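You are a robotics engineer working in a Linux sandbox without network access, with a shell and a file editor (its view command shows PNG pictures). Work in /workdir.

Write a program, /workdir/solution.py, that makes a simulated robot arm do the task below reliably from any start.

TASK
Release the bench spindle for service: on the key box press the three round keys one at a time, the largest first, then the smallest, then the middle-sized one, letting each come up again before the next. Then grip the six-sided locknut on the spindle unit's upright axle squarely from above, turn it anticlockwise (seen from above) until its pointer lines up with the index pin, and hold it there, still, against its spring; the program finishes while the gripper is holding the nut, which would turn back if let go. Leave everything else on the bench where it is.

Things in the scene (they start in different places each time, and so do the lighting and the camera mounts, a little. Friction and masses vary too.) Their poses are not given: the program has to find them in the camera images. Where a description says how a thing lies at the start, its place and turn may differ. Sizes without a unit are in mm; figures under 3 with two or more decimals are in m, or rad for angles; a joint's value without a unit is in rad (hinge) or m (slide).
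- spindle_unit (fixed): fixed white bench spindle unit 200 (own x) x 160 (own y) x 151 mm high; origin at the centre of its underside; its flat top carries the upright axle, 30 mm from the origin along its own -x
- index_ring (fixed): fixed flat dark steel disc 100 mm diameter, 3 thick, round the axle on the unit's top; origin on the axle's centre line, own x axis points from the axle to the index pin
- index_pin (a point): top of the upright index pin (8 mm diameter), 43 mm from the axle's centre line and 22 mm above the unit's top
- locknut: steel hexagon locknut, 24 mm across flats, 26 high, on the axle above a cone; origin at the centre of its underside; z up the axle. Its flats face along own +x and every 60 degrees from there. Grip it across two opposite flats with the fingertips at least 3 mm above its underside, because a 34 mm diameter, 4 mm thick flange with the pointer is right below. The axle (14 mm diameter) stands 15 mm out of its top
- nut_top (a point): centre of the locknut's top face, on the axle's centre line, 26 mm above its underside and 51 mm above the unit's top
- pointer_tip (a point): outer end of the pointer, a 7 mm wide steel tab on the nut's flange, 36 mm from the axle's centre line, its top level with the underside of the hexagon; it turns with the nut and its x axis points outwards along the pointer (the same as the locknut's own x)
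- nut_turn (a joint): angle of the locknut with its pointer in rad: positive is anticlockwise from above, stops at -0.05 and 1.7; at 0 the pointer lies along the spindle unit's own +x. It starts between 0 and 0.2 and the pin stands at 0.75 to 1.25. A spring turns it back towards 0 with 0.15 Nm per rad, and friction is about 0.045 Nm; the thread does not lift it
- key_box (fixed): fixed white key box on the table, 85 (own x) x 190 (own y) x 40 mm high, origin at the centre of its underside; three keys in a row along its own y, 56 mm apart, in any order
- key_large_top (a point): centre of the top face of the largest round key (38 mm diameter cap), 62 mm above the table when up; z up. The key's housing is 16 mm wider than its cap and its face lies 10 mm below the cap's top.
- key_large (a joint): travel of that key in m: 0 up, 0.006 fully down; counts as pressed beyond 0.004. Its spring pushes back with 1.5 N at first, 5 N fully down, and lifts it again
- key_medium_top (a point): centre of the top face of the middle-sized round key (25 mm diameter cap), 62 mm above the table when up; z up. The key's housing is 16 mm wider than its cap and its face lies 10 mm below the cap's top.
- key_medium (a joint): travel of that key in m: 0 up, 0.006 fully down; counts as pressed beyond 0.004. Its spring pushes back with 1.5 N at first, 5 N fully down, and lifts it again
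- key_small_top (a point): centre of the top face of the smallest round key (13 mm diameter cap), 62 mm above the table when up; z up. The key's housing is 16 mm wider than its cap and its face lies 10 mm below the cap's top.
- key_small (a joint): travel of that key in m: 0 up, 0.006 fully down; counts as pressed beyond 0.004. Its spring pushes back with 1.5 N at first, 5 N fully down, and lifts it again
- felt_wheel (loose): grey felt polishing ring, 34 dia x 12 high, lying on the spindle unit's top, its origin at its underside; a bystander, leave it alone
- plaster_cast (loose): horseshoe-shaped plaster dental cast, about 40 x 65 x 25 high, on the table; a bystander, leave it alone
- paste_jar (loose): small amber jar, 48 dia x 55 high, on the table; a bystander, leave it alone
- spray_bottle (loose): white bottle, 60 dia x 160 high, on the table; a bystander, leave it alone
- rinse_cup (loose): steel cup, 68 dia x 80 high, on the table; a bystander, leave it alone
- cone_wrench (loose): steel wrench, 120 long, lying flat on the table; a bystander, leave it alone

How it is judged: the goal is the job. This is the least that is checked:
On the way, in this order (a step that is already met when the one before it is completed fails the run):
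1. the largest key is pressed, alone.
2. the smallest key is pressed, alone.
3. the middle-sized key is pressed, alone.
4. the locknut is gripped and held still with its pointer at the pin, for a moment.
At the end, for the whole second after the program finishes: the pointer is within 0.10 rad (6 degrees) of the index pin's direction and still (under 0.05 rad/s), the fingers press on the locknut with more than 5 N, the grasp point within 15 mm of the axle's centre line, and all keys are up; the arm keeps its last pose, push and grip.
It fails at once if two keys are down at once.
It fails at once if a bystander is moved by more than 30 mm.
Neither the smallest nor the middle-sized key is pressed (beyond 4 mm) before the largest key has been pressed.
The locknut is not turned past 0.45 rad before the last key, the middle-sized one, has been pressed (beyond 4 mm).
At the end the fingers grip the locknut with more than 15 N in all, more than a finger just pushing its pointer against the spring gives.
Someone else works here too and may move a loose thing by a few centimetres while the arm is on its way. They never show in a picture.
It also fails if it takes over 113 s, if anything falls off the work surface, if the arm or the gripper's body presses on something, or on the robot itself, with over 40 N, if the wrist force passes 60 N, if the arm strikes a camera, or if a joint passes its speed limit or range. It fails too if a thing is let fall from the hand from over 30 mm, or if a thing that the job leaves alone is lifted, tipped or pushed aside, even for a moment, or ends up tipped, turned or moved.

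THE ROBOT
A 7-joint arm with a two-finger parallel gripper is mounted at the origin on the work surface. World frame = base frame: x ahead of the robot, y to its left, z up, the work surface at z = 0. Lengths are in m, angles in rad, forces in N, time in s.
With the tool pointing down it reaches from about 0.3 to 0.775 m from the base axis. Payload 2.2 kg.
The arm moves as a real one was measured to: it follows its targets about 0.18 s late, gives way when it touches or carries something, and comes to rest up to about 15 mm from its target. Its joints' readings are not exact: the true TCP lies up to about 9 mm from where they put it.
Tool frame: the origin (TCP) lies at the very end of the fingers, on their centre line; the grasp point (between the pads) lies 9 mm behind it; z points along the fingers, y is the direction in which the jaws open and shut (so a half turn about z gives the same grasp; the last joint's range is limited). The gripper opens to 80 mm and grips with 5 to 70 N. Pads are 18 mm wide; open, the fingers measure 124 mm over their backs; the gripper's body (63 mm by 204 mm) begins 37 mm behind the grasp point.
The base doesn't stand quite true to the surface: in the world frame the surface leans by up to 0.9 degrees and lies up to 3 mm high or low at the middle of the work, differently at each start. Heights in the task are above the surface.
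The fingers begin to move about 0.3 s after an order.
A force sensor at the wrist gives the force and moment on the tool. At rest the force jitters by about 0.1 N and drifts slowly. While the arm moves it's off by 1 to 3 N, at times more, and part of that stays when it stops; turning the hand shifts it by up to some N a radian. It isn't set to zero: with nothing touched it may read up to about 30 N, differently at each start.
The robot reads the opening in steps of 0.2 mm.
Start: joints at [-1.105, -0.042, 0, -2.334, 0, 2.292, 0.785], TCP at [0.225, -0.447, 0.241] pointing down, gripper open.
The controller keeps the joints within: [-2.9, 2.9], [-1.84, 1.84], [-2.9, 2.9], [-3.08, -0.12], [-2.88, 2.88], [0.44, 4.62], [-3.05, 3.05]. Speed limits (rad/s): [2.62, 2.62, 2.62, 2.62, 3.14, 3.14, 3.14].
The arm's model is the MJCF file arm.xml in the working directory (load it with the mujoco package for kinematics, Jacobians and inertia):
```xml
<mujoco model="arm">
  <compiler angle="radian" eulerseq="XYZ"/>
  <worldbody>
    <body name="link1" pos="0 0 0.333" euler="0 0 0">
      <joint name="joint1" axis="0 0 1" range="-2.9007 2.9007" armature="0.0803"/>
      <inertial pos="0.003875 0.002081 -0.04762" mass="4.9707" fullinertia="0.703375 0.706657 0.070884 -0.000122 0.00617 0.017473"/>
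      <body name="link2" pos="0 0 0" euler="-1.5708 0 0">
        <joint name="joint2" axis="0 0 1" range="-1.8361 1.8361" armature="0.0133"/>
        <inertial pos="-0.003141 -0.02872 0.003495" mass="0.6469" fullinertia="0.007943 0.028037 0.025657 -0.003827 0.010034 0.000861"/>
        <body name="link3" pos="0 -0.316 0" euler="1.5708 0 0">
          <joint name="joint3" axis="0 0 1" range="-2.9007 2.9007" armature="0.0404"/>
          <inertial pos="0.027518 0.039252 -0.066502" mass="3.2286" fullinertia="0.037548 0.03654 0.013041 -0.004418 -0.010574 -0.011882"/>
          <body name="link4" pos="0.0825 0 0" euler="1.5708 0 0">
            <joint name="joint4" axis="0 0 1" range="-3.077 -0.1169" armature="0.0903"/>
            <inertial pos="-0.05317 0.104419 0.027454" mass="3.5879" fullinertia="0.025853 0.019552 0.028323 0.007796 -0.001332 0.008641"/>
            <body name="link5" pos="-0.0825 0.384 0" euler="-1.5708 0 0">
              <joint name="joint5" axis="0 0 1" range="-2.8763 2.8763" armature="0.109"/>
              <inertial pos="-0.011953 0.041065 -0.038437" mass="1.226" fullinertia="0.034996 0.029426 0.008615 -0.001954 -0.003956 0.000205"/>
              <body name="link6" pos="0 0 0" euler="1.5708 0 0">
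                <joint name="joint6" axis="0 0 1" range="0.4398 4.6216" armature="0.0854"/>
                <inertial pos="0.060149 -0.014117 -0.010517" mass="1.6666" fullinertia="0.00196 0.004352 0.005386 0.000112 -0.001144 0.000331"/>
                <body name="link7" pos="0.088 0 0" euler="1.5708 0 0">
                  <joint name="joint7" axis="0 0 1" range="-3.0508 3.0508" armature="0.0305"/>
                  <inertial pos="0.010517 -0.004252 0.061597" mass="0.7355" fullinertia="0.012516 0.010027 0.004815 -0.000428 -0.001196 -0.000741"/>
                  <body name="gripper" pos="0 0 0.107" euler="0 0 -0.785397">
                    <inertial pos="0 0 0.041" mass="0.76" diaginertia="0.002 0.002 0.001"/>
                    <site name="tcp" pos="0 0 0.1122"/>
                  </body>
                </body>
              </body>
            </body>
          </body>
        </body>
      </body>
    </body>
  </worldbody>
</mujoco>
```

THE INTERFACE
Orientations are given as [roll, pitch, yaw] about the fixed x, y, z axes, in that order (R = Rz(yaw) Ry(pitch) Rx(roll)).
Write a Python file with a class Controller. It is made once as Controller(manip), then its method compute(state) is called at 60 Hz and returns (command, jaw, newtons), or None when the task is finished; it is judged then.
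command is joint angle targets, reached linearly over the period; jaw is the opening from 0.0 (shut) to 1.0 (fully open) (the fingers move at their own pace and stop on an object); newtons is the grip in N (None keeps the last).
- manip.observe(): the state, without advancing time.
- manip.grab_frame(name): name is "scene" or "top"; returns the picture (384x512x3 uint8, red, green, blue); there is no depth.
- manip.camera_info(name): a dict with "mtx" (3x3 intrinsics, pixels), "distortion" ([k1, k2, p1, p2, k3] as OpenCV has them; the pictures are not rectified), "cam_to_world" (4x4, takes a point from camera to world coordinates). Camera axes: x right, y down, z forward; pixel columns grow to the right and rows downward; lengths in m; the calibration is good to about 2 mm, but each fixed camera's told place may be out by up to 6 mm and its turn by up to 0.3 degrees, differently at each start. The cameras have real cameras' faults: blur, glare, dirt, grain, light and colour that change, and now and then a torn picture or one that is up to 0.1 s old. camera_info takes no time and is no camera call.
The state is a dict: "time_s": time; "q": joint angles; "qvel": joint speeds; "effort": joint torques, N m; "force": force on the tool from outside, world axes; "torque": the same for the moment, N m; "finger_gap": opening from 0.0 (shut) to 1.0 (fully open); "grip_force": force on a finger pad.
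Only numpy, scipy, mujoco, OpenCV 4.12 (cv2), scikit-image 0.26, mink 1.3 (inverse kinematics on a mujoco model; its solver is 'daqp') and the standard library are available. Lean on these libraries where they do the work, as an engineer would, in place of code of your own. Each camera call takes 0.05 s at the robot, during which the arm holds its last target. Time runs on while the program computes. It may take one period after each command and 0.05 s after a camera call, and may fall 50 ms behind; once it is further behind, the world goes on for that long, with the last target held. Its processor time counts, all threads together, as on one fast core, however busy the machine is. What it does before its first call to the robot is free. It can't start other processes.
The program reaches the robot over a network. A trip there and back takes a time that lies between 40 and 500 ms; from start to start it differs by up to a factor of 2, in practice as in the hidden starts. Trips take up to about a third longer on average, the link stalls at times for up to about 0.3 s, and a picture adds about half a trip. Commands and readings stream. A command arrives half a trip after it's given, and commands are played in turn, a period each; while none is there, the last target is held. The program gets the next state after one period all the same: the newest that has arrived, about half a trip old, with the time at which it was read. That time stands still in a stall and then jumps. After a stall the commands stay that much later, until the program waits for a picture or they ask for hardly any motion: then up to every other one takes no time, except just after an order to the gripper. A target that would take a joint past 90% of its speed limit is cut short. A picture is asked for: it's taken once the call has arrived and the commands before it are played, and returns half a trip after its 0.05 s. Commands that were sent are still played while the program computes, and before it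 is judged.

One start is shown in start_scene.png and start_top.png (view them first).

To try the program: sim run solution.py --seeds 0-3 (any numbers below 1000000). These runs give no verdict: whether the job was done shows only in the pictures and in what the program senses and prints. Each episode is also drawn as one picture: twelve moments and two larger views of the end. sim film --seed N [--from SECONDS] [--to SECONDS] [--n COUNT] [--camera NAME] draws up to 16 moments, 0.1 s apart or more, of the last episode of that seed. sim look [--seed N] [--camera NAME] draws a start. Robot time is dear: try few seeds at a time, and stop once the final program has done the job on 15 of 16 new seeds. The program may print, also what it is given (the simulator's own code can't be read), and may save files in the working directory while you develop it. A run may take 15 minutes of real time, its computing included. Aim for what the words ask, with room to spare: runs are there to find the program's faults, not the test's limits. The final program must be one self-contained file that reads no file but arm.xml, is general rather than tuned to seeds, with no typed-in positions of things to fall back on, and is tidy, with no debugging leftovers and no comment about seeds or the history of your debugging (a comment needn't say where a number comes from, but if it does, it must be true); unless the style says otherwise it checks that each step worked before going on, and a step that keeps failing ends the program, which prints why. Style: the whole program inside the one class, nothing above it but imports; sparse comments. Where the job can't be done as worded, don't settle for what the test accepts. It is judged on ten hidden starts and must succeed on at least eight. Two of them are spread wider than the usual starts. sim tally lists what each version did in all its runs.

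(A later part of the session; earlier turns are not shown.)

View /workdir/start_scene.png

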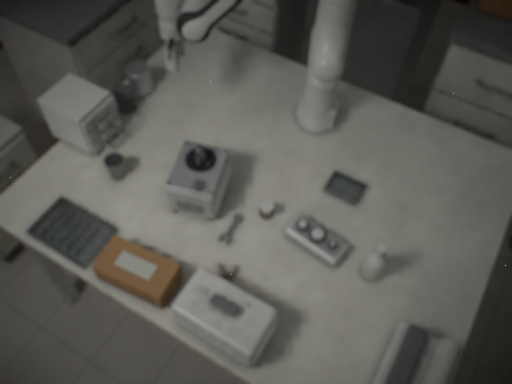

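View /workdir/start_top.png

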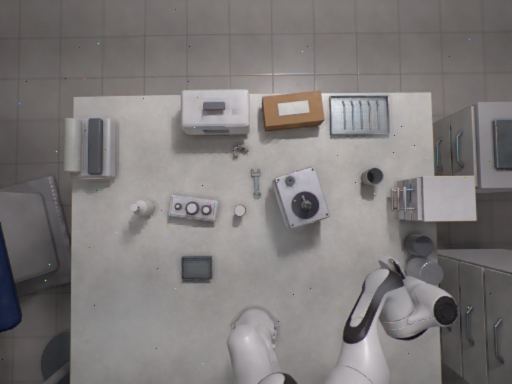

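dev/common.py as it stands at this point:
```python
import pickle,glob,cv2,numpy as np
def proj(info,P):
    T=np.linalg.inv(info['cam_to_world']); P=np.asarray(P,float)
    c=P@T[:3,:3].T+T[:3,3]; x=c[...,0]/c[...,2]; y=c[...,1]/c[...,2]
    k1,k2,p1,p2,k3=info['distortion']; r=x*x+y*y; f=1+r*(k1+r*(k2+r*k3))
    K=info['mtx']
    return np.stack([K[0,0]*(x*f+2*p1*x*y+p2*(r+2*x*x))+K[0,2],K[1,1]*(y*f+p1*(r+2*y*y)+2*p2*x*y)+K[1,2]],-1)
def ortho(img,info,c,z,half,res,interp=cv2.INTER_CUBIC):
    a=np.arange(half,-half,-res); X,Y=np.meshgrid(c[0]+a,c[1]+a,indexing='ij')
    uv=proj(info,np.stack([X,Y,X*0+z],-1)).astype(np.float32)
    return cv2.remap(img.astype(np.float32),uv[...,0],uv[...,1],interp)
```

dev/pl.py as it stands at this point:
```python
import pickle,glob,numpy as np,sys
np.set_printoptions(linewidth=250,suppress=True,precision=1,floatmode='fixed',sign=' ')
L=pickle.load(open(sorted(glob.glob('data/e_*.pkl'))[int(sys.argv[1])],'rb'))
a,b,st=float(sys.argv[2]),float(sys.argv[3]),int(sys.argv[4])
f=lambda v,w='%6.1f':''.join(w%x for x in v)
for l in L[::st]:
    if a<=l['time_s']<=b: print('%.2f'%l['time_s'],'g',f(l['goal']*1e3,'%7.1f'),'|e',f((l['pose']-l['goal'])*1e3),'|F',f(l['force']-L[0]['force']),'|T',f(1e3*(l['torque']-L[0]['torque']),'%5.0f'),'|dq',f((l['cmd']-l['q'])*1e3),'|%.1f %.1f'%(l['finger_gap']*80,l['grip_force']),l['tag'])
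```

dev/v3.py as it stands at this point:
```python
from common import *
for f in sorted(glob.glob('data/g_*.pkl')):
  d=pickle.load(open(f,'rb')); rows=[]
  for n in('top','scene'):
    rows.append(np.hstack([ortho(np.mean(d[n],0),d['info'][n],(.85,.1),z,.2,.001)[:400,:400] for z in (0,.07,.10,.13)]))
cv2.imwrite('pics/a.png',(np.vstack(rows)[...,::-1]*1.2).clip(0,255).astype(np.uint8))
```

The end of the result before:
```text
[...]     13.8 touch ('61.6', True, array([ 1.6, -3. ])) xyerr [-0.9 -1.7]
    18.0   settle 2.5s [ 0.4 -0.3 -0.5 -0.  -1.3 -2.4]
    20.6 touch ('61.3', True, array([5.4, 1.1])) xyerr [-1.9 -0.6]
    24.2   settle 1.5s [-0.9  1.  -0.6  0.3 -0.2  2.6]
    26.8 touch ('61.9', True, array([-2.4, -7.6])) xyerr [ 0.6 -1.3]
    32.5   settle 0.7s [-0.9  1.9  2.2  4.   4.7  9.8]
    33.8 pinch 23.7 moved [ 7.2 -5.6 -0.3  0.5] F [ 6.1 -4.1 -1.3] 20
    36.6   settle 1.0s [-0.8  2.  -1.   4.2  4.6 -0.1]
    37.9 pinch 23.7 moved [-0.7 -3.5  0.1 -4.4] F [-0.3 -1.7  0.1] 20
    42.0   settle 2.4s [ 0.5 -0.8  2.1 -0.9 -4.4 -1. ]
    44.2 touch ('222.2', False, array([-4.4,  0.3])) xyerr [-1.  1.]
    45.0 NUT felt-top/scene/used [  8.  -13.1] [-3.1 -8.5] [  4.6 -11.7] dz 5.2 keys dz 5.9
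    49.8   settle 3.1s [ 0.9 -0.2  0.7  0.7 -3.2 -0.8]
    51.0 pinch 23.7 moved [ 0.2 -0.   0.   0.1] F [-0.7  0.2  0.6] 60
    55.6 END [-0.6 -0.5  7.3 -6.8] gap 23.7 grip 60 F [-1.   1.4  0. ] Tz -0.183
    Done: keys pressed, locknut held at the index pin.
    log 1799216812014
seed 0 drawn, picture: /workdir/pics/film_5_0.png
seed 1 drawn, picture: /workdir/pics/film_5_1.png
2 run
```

```bash
cd /workdir; cat > dev/ve.py <<'E'
from common import *
import sys
n=int(sys.argv[1]); ims=[]
for f in sorted(glob.glob('data/x_*.pkl'))[-n:]:
    x=pickle.load(open(f,'rb')); top,sc=x['cams']; pin=x['r'][4]; h=lambda a:np.array([np.cos(a),np.sin(a)])
    if sc['ring'] is None: sc['ring']=top['ring']
    end=np.mean(x['end'],0).mean(2); row=[]
    for cam,g,a in((top,top['grey'],x['r'][3]),(sc,sc['grey'],x['r'][3]),(sc,end,pin)):
        o=ortho(g,cam,cam['ring'],.174,.065,.0005)[:260,:260]; o=cv2.cvtColor((255*((o-o.min())/np.ptp(o))**.7).astype(np.uint8),cv2.COLOR_GRAY2BGR)
        for b,R,c in((a,.024,(0,200,0)),(a,.034,(0,200,0)),(pin,.043,(0,0,255))): cv2.circle(o,tuple(int(round(v)) for v in (130-h(b)*R/.0005)[::-1]),1,c,-1)
        row.append(o)
    cv2.putText(row[0],f[-10:-4],(2,14),0,.5,(255,0,0)); ims.append(np.hstack(row))
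if len(ims)%2: ims.append(ims[0]*0)
cv2.imwrite('pics/a.png',np.vstack([np.hstack(ims[i:i+2]) for i in range(0,len(ims),2)]))
E
python3 dev/ve.py 2; python3 dev/pl.py -1 11.5 22 12 | cut -c1-125; python3 dev/pl.py -1 55.5 64 15 | cut -c1-125,168-
```

View /workdir/pics/a.png

View /workdir/pics/film_5_1.png

```text
11.64 g   481.1 -102.7   86.0 1429.8 |e    0.5  -1.2   2.4   0.3 |F   -3.7  -6.6   0.4 |T  -282 -227 -162 |dq  -18.0  13.4  1
11.84 g   481.1 -102.7   86.0 1429.8 |e   -0.5  -0.5   0.7   1.2 |F   -3.6  -6.6  -0.1 |T  -272 -243 -166 |dq  -18.0  10.1  1
12.04 g   481.1 -102.7   85.1 1429.8 |e   -0.8  -0.3   0.9   1.5 |F   -3.3  -6.4  -0.1 |T  -284 -255 -159 |dq  -18.0  15.6  1
12.24 g   481.1 -102.7   82.6 1429.8 |e   -0.8  -0.3   3.4   1.5 |F   -3.3  -6.3  -0.3 |T  -276 -254 -164 |dq  -18.0  28.7  1
12.44 g   481.1 -102.7   80.0 1429.8 |e   -0.8  -0.3   6.0   1.5 |F   -3.4  -6.1  -0.1 |T  -284 -255 -169 |dq  -18.1  35.5  1
12.64 g   481.1 -102.7   77.4 1429.8 |e   -1.3  -0.1   7.4   1.5 |F   -3.5  -6.2   0.2 |T  -280 -253 -166 |dq  -18.1  39.9  1
12.84 g   481.1 -102.7   74.9 1429.8 |e   -2.3   0.1   7.3   1.5 |F   -3.5  -6.3   0.2 |T  -277 -270 -169 |dq  -18.1  40.7  1
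13.04 g   481.1 -102.7   72.3 1429.8 |e   -2.6   0.1   7.1   1.5 |F   -3.2  -6.4   0.3 |T  -287 -271 -162 |dq  -18.1  40.8  1
13.24 g   481.1 -102.7   69.7 1429.8 |e   -2.8   0.2   7.1   1.5 |F   -3.4  -6.3  -0.0 |T  -283 -262 -158 |dq  -18.1  41.3  1
13.44 g   481.1 -102.7   67.1 1429.8 |e   -3.0   0.2   7.1   1.5 |F   -3.8  -6.0   0.2 |T  -277 -259 -163 |dq  -18.2  41.9  1
13.64 g   481.1 -102.7   64.6 1429.8 |e   -3.2   0.2   7.2   1.5 |F   -3.6  -6.5  -0.3 |T  -285 -260 -165 |dq  -18.2  42.5  1
13.84 g   481.1 -102.7   62.0 1429.8 |e   -3.3   0.3   7.2   1.5 |F   -3.6  -6.5   0.0 |T  -277 -256 -161 |dq  -18.2  42.8  1
14.04 g   481.1 -102.7   59.4 1429.8 |e   -3.3   0.3   8.1   1.5 |F   -4.4  -5.7   1.8 |T  -209  -84 -169 |dq  -18.2  45.4  1
14.24 g   481.1 -102.7   56.9 1429.8 |e   -3.3   0.3   9.8   1.6 |F   -4.5  -5.9   2.4 |T  -186  -45 -157 |dq  -18.3  50.1  1
14.44 g   481.1 -102.7   54.3 1429.8 |e   -3.3   0.3  10.9   1.7 |F   -4.7  -5.8   3.0 |T  -180    6 -158 |dq  -18.3  53.1  1
14.64 g   481.1 -102.7   51.7 1429.8 |e   -3.3   0.4  12.0   1.8 |F   -5.1  -6.0   3.9 |T  -149   57 -158 |dq  -18.3  56.3  1
14.84 g   481.1 -102.7   49.1 1429.8 |e   -3.2   0.4  13.2   1.8 |F   -5.4  -5.8   4.7 |T  -125  109 -159 |dq  -18.3  59.7  1
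15.04 g   481.1 -102.7   47.6 1429.8 |e   -3.2   0.4  14.6   1.9 |F   -7.8  -5.2   8.1 |T   -13  608 -151 |dq  -18.3  63.5  1
15.24 g   481.1 -102.7   47.6 1429.8 |e   -3.2   0.4  14.5   1.9 |F   -7.7  -5.1   9.4 |T     2  638 -152 |dq  -18.3  63.4  1
15.44 g   481.1 -102.7   57.2 1429.8 |e   -3.2   0.4   4.9   1.9 |F   -9.0  -4.9  11.3 |T    56  840 -150 |dq  -18.2  -8.5  1
15.64 g   481.1 -102.7   78.5 1429.8 |e   -3.2   0.4 -16.5   1.9 |F   -8.9  -5.0  11.3 |T    60  852 -149 |dq  -18.0 -66.0  1
15.84 g   481.1 -102.7   88.1 1429.8 |e   -3.1   0.4 -25.9   1.9 |F   -8.2  -4.9   8.4 |T    29  757 -149 |dq  -17.9 -91.0  1
16.04 g   481.1 -102.7   88.1 1429.8 |e   -3.1   0.4 -22.9   1.8 |F   -6.3  -6.8   2.5 |T  -277  397 -155 |dq  -17.9 -82.7  1
16.24 g   481.0 -104.8   88.1 1429.8 |e   -0.7   2.0  -9.2   1.7 |F   -3.1  -6.7  -0.3 |T  -275 -245 -159 |dq  -23.7 -25.5  1
16.44 g   480.3 -124.1   88.1 1429.8 |e    1.5  21.0   1.0   1.7 |F   -3.9  -6.8   0.1 |T  -265 -245 -164 |dq  -62.8  28.1  1
16.64 g   479.5 -148.8   88.1 1429.8 |e    1.8  45.9   1.3   1.7 |F   -3.6  -6.1  -0.3 |T  -269 -221 -160 |dq -110.9  41.9  1
16.84 g   479.1 -158.6   88.0 1429.8 |e    0.5  52.2   0.8   1.2 |F   -2.9  -5.4  -0.2 |T  -197 -241 -168 |dq -122.1  46.6  1
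17.03 g   479.1 -158.6   79.9 1429.8 |e   -0.7  33.3   8.8  -0.5 |F   -3.8  -6.2   1.0 |T  -254 -253 -155 |dq  -84.2  61.0  1
17.24 g   479.1 -158.6   79.1 1429.8 |e   -2.3   7.2   9.7  -3.7 |F   -3.4  -7.3   0.2 |T  -363 -230 -167 |dq  -33.0  51.3  1
17.44 g   479.1 -158.6   79.1 1429.8 |e   -3.0  -1.5   7.9  -3.2 |F   -3.6  -6.9  -0.3 |T  -330 -246 -165 |dq  -16.0  42.3  1
17.64 g   479.1 -158.6   79.1 1429.8 |e   -3.8  -0.1   1.4  -0.9 |F   -3.1  -5.9  -0.6 |T  -286 -244 -170 |dq  -16.0  27.2  1
17.84 g   479.1 -158.6   79.1 1429.8 |e   -3.6   0.1  -1.2  -0.5 |F   -3.5  -6.0  -0.1 |T  -282 -246 -155 |dq  -16.0  20.2  1
18.04 g   479.1 -158.6   79.1 1429.8 |e   -3.0  -0.1  -0.8  -0.5 |F   -3.5  -6.2   0.0 |T  -285 -248 -167 |dq    0.7  22.0   
18.24 g   479.1 -158.6   79.1 1429.8 |e   -2.9  -0.1  -0.8  -0.5 |F   -3.4  -6.3  -0.2 |T  -285 -253 -171 |dq    0.7  22.0   
18.44 g   479.1 -158.6   79.1 1429.8 |e   -1.6  -0.2  -0.2   0.2 |F   -3.7  -6.1   0.1 |T  -301 -246 -167 |dq    0.7  21.9   
18.63 g   479.1 -158.6   79.1 1429.8 |e    0.1   0.2   0.7   1.8 |F   -3.4  -6.3  -0.3 |T  -278 -246 -165 |dq    0.0  21.9   
18.84 g   479.1 -158.6   76.8 1429.8 |e    0.3   0.2   3.2   2.0 |F   -3.7  -6.3  -0.4 |T  -281 -236 -156 |dq   -0.1  27.9   
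19.04 g   479.1 -158.6   74.2 1429.8 |e    0.3   0.2   5.7   2.0 |F   -3.6  -6.3  -0.2 |T  -277 -244 -162 |dq   -0.1  34.6   
19.24 g   479.1 -158.6   71.6 1429.8 |e    0.3   0.2   8.1   1.9 |F   -3.8  -6.2   0.1 |T  -283 -236 -164 |dq   -0.1  40.6   
19.44 g   479.1 -158.6   69.1 1429.8 |e    0.1   0.3   8.7   1.9 |F   -3.6  -6.1  -0.2 |T  -289 -241 -168 |dq   -0.2  42.5   
19.64 g   479.1 -158.6   66.5 1429.8 |e   -0.1   0.4   8.3   2.0 |F   -3.5  -5.8   0.1 |T  -268 -238 -158 |dq   -0.2  42.2   
19.84 g   479.1 -158.6   63.9 1429.8 |e   -0.2   0.4   8.3   1.9 |F   -3.5  -6.4  -0.2 |T  -272 -236 -160 |dq   -0.2  42.2   
20.04 g   479.1 -158.6   61.3 1429.8 |e   -0.1   0.4   8.3   2.0 |F   -3.6  -6.4   0.2 |T  -274 -233 -163 |dq   -0.2  42.4   
20.24 g   479.1 -158.6   58.8 1429.8 |e   -0.1   0.4   8.6   1.9 |F   -4.1  -6.0   1.6 |T  -221 -141 -164 |dq   -0.2  43.3   
20.44 g   479.1 -158.6   56.2 1429.8 |e   -0.1   0.4  10.5   2.0 |F   -4.2  -5.7   2.1 |T  -183  -63 -159 |dq   -0.2  48.3   
20.64 g   479.1 -158.6   53.6 1429.8 |e   -0.1   0.4  11.7   2.1 |F   -4.3  -6.2   2.7 |T  -158  -16 -164 |dq   -0.3  51.6   
20.83 g   479.1 -158.6   51.1 1429.8 |e   -0.1   0.5  12.8   2.1 |F   -4.9  -5.8   4.1 |T  -138   21 -155 |dq   -0.3  54.8   
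21.04 g   479.1 -158.6   48.5 1429.8 |e   -0.1   0.5  13.9   2.2 |F   -5.3  -5.6   4.6 |T  -107   82 -158 |dq   -0.4  58.0   
21.24 g   479.1 -158.6   45.9 1429.8 |e   -0.0   0.5  15.8   2.2 |F   -7.4  -4.9   8.3 |T    66  557 -144 |dq   -0.4  63.1   
21.44 g   479.1 -158.6   45.9 1429.8 |e   -0.0   0.5  15.8   2.2 |F   -7.5  -4.7   8.9 |T    64  576 -145 |dq   -0.4  63.1   
21.64 g   479.1 -158.6   48.9 1429.8 |e   -0.0   0.5  12.8   2.2 |F   -8.2  -4.4  10.5 |T   122  732 -143 |dq   -0.4  23.0   
21.84 g   479.1 -158.6   67.7 1429.8 |e   -0.0   0.5  -6.1   2.2 |F   -8.4  -4.4  11.1 |T   156  790 -145 |dq   -0.3 -39.8   
55.54 g   532.9  205.7  193.0 -803.2 |e   -0.3  -0.4  -0.1   0.9 |F   -1.2   0.1  -0.2 |T    -3  -58  -33 |dq   -3.2  17.7   
55.79 g   532.9  205.7  193.0 -803.2 |e   -0.1  -0.4   0.1   0.9 |F   -1.1   0.0   0.0 |T    -2  -48  -25 |dq   -3.2  17.7   
56.04 g   532.9  205.7  193.0 -803.2 |e   -0.1  -0.4   0.1   0.9 |F   -1.0   0.1   0.0 |T    -7  -60  -18 |dq   -3.2  17.7   
56.29 g   532.9  205.7  193.0 -803.2 |e   -0.1  -0.3   0.1   0.9 |F   -1.3   0.1  -0.1 |T    -0  -51  -25 |dq   -3.2  17.7   
56.54 g   532.9  205.7  193.0 -803.2 |e    0.1  -0.0   0.1   1.0 |F   -3.4  -1.1   3.5 |T   -85  540  -45 |dq   -3.2  16.9   
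56.79 g   532.9  205.7  193.0 -803.2 |e    0.1  -0.1   0.1   0.8 |F   -1.1  -1.0   0.3 |T  -223 -147  -38 |dq   -3.2  16.7   
57.04 g   532.9  205.7  193.0 -787.3 |e    0.1  -0.1   0.1 -15.1 |F   -1.2  -1.1   0.1 |T  -214 -146  -35 |dq   -3.2  16.7   
57.29 g   532.9  205.7  193.0 -730.5 |e    0.1  -0.1   0.1 -71.9 |F   -0.9  -1.0   0.4 |T  -209 -145  -38 |dq   -3.2  16.7   
57.54 g   532.9  205.7  193.0 -636.7 |e    0.1  -0.1   0.1-157.4 |F   -1.1  -1.4   0.5 |T  -220 -153  -82 |dq   -3.2  16.7   
57.79 g   532.9  205.7  193.0 -512.7 |e    0.1  -0.1   0.1-238.2 |F   -1.4  -1.5   0.7 |T  -270 -144 -102 |dq   -3.2  16.7   
58.04 g   532.9  205.7  193.0 -367.8 |e    0.1  -0.1   0.1-302.3 |F   -1.2  -1.7   0.8 |T  -377 -132 -112 |dq   -3.2  16.7   
58.29 g   532.9  205.7  193.0 -212.6 |e    0.1  -0.1   0.1-344.7 |F   -2.7  -1.9   1.0 |T  -551 -132 -144 |dq   -3.2  16.7   
58.54 g   532.9  205.7  193.0  -58.5 |e    0.1  -0.1   0.1-362.0 |F   -2.5  -2.5   0.8 |T  -741 -192 -169 |dq   -3.2  16.7   
58.79 g   532.9  205.7  193.0   83.0 |e    0.1  -0.1   0.1-353.0 |F   -2.5  -3.0   1.0 |T  -898 -275 -214 |dq   -3.2  16.7   
59.04 g   532.9  205.7  193.0  201.6 |e    0.1  -0.1   0.1-318.4 |F   -2.6  -2.7   0.4 |T -1018 -397 -256 |dq   -3.2  16.7   
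59.29 g   532.9  205.7  193.0  288.5 |e    0.1  -0.1   0.1-260.7 |F   -2.7  -2.7  -0.4 |T -1145 -495 -285 |dq   -3.2  16.7   
59.54 g   532.9  205.7  193.0  337.3 |e    0.2  -0.2   0.1-184.1 |F   -3.4  -4.1  -0.1 |T -1260 -580 -300 |dq   -3.2  16.7   
59.79 g   532.9  205.7  193.0  346.8 |e    0.2  -0.2   0.1 -96.7 |F   -4.0  -3.9  -0.4 |T -1329 -658 -329 |dq   -3.2  16.6   
60.04 g   532.9  205.7  193.0  346.8 |e    0.2  -0.2   0.1 -35.5 |F   -3.2  -4.0  -0.8 |T -1364 -722 -343 |dq   -3.2  16.6   
60.29 g   532.9  205.7  193.0  346.8 |e    0.2  -0.2   0.1 -13.0 |F   -3.4  -3.9  -0.5 |T -1379 -736 -343 |dq   -3.2  16.6   
60.54 g   532.9  205.7  193.0  349.2 |e    0.2  -0.2   0.1 -12.0 |F   -3.7  -4.0  -0.4 |T -1374 -742 -347 |dq   -3.2  16.6   
60.79 g   532.9  205.7  193.0  356.4 |e    0.2  -0.2   0.1 -18.7 |F   -3.3  -4.0  -0.6 |T -1377 -739 -345 |dq   -3.2  16.6   
61.04 g   532.9  205.7  193.0  356.4 |e    0.2  -0.2   0.1 -16.5 |F   -3.5  -4.3  -0.6 |T -1388 -752 -354 |dq   -3.2  16.6   
61.28 g   532.9  205.7  193.0  356.4 |e    0.2  -0.2   0.1 -10.2 |F   -3.6  -4.2  -0.7 |T -1394 -750 -347 |dq   -3.2  16.6   
61.54 g   532.9  205.7  193.0  356.4 |e    0.2  -0.2   0.1  -9.3 |F   -3.6  -4.2  -0.6 |T -1388 -748 -350 |dq   -3.2  16.6   
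61.78 g   532.9  205.7  193.0  356.4 |e    0.2  -0.2   0.1  -9.1 |F   -3.3  -3.8  -0.6 |T -1391 -735 -355 |dq   -3.2  16.6   
62.04 g   532.9  205.7  193.0  356.4 |e    0.2  -0.2   0.1  -9.1 |F   -3.5  -4.1  -0.7 |T -1380 -746 -353 |dq   -3.2  16.6   
62.29 g   532.9  205.7  193.0  356.4 |e    0.2  -0.2   0.1  -9.1 |F   -3.4  -4.4  -0.6 |T -1379 -745 -356 |dq   -3.2  16.6   
62.54 g   532.9  205.7  193.0  356.4 |e    0.2  -0.2   0.1  -9.1 |F   -3.6  -4.2  -0.7 |T -1380 -751 -343 |dq   -3.2  16.6   
62.79 g   532.9  205.7  193.0  356.4 |e    0.2  -0.2   0.1  -9.1 |F   -3.5  -4.1  -0.4 |T -1386 -749 -352 |dq   -3.2  16.6   
63.04 g   532.9  205.7  193.0  356.4 |e    0.2  -0.2   0.1  -9.1 |F   -3.5  -4.2  -0.5 |T -1392 -742 -355 |dq   -3.2  16.6
```

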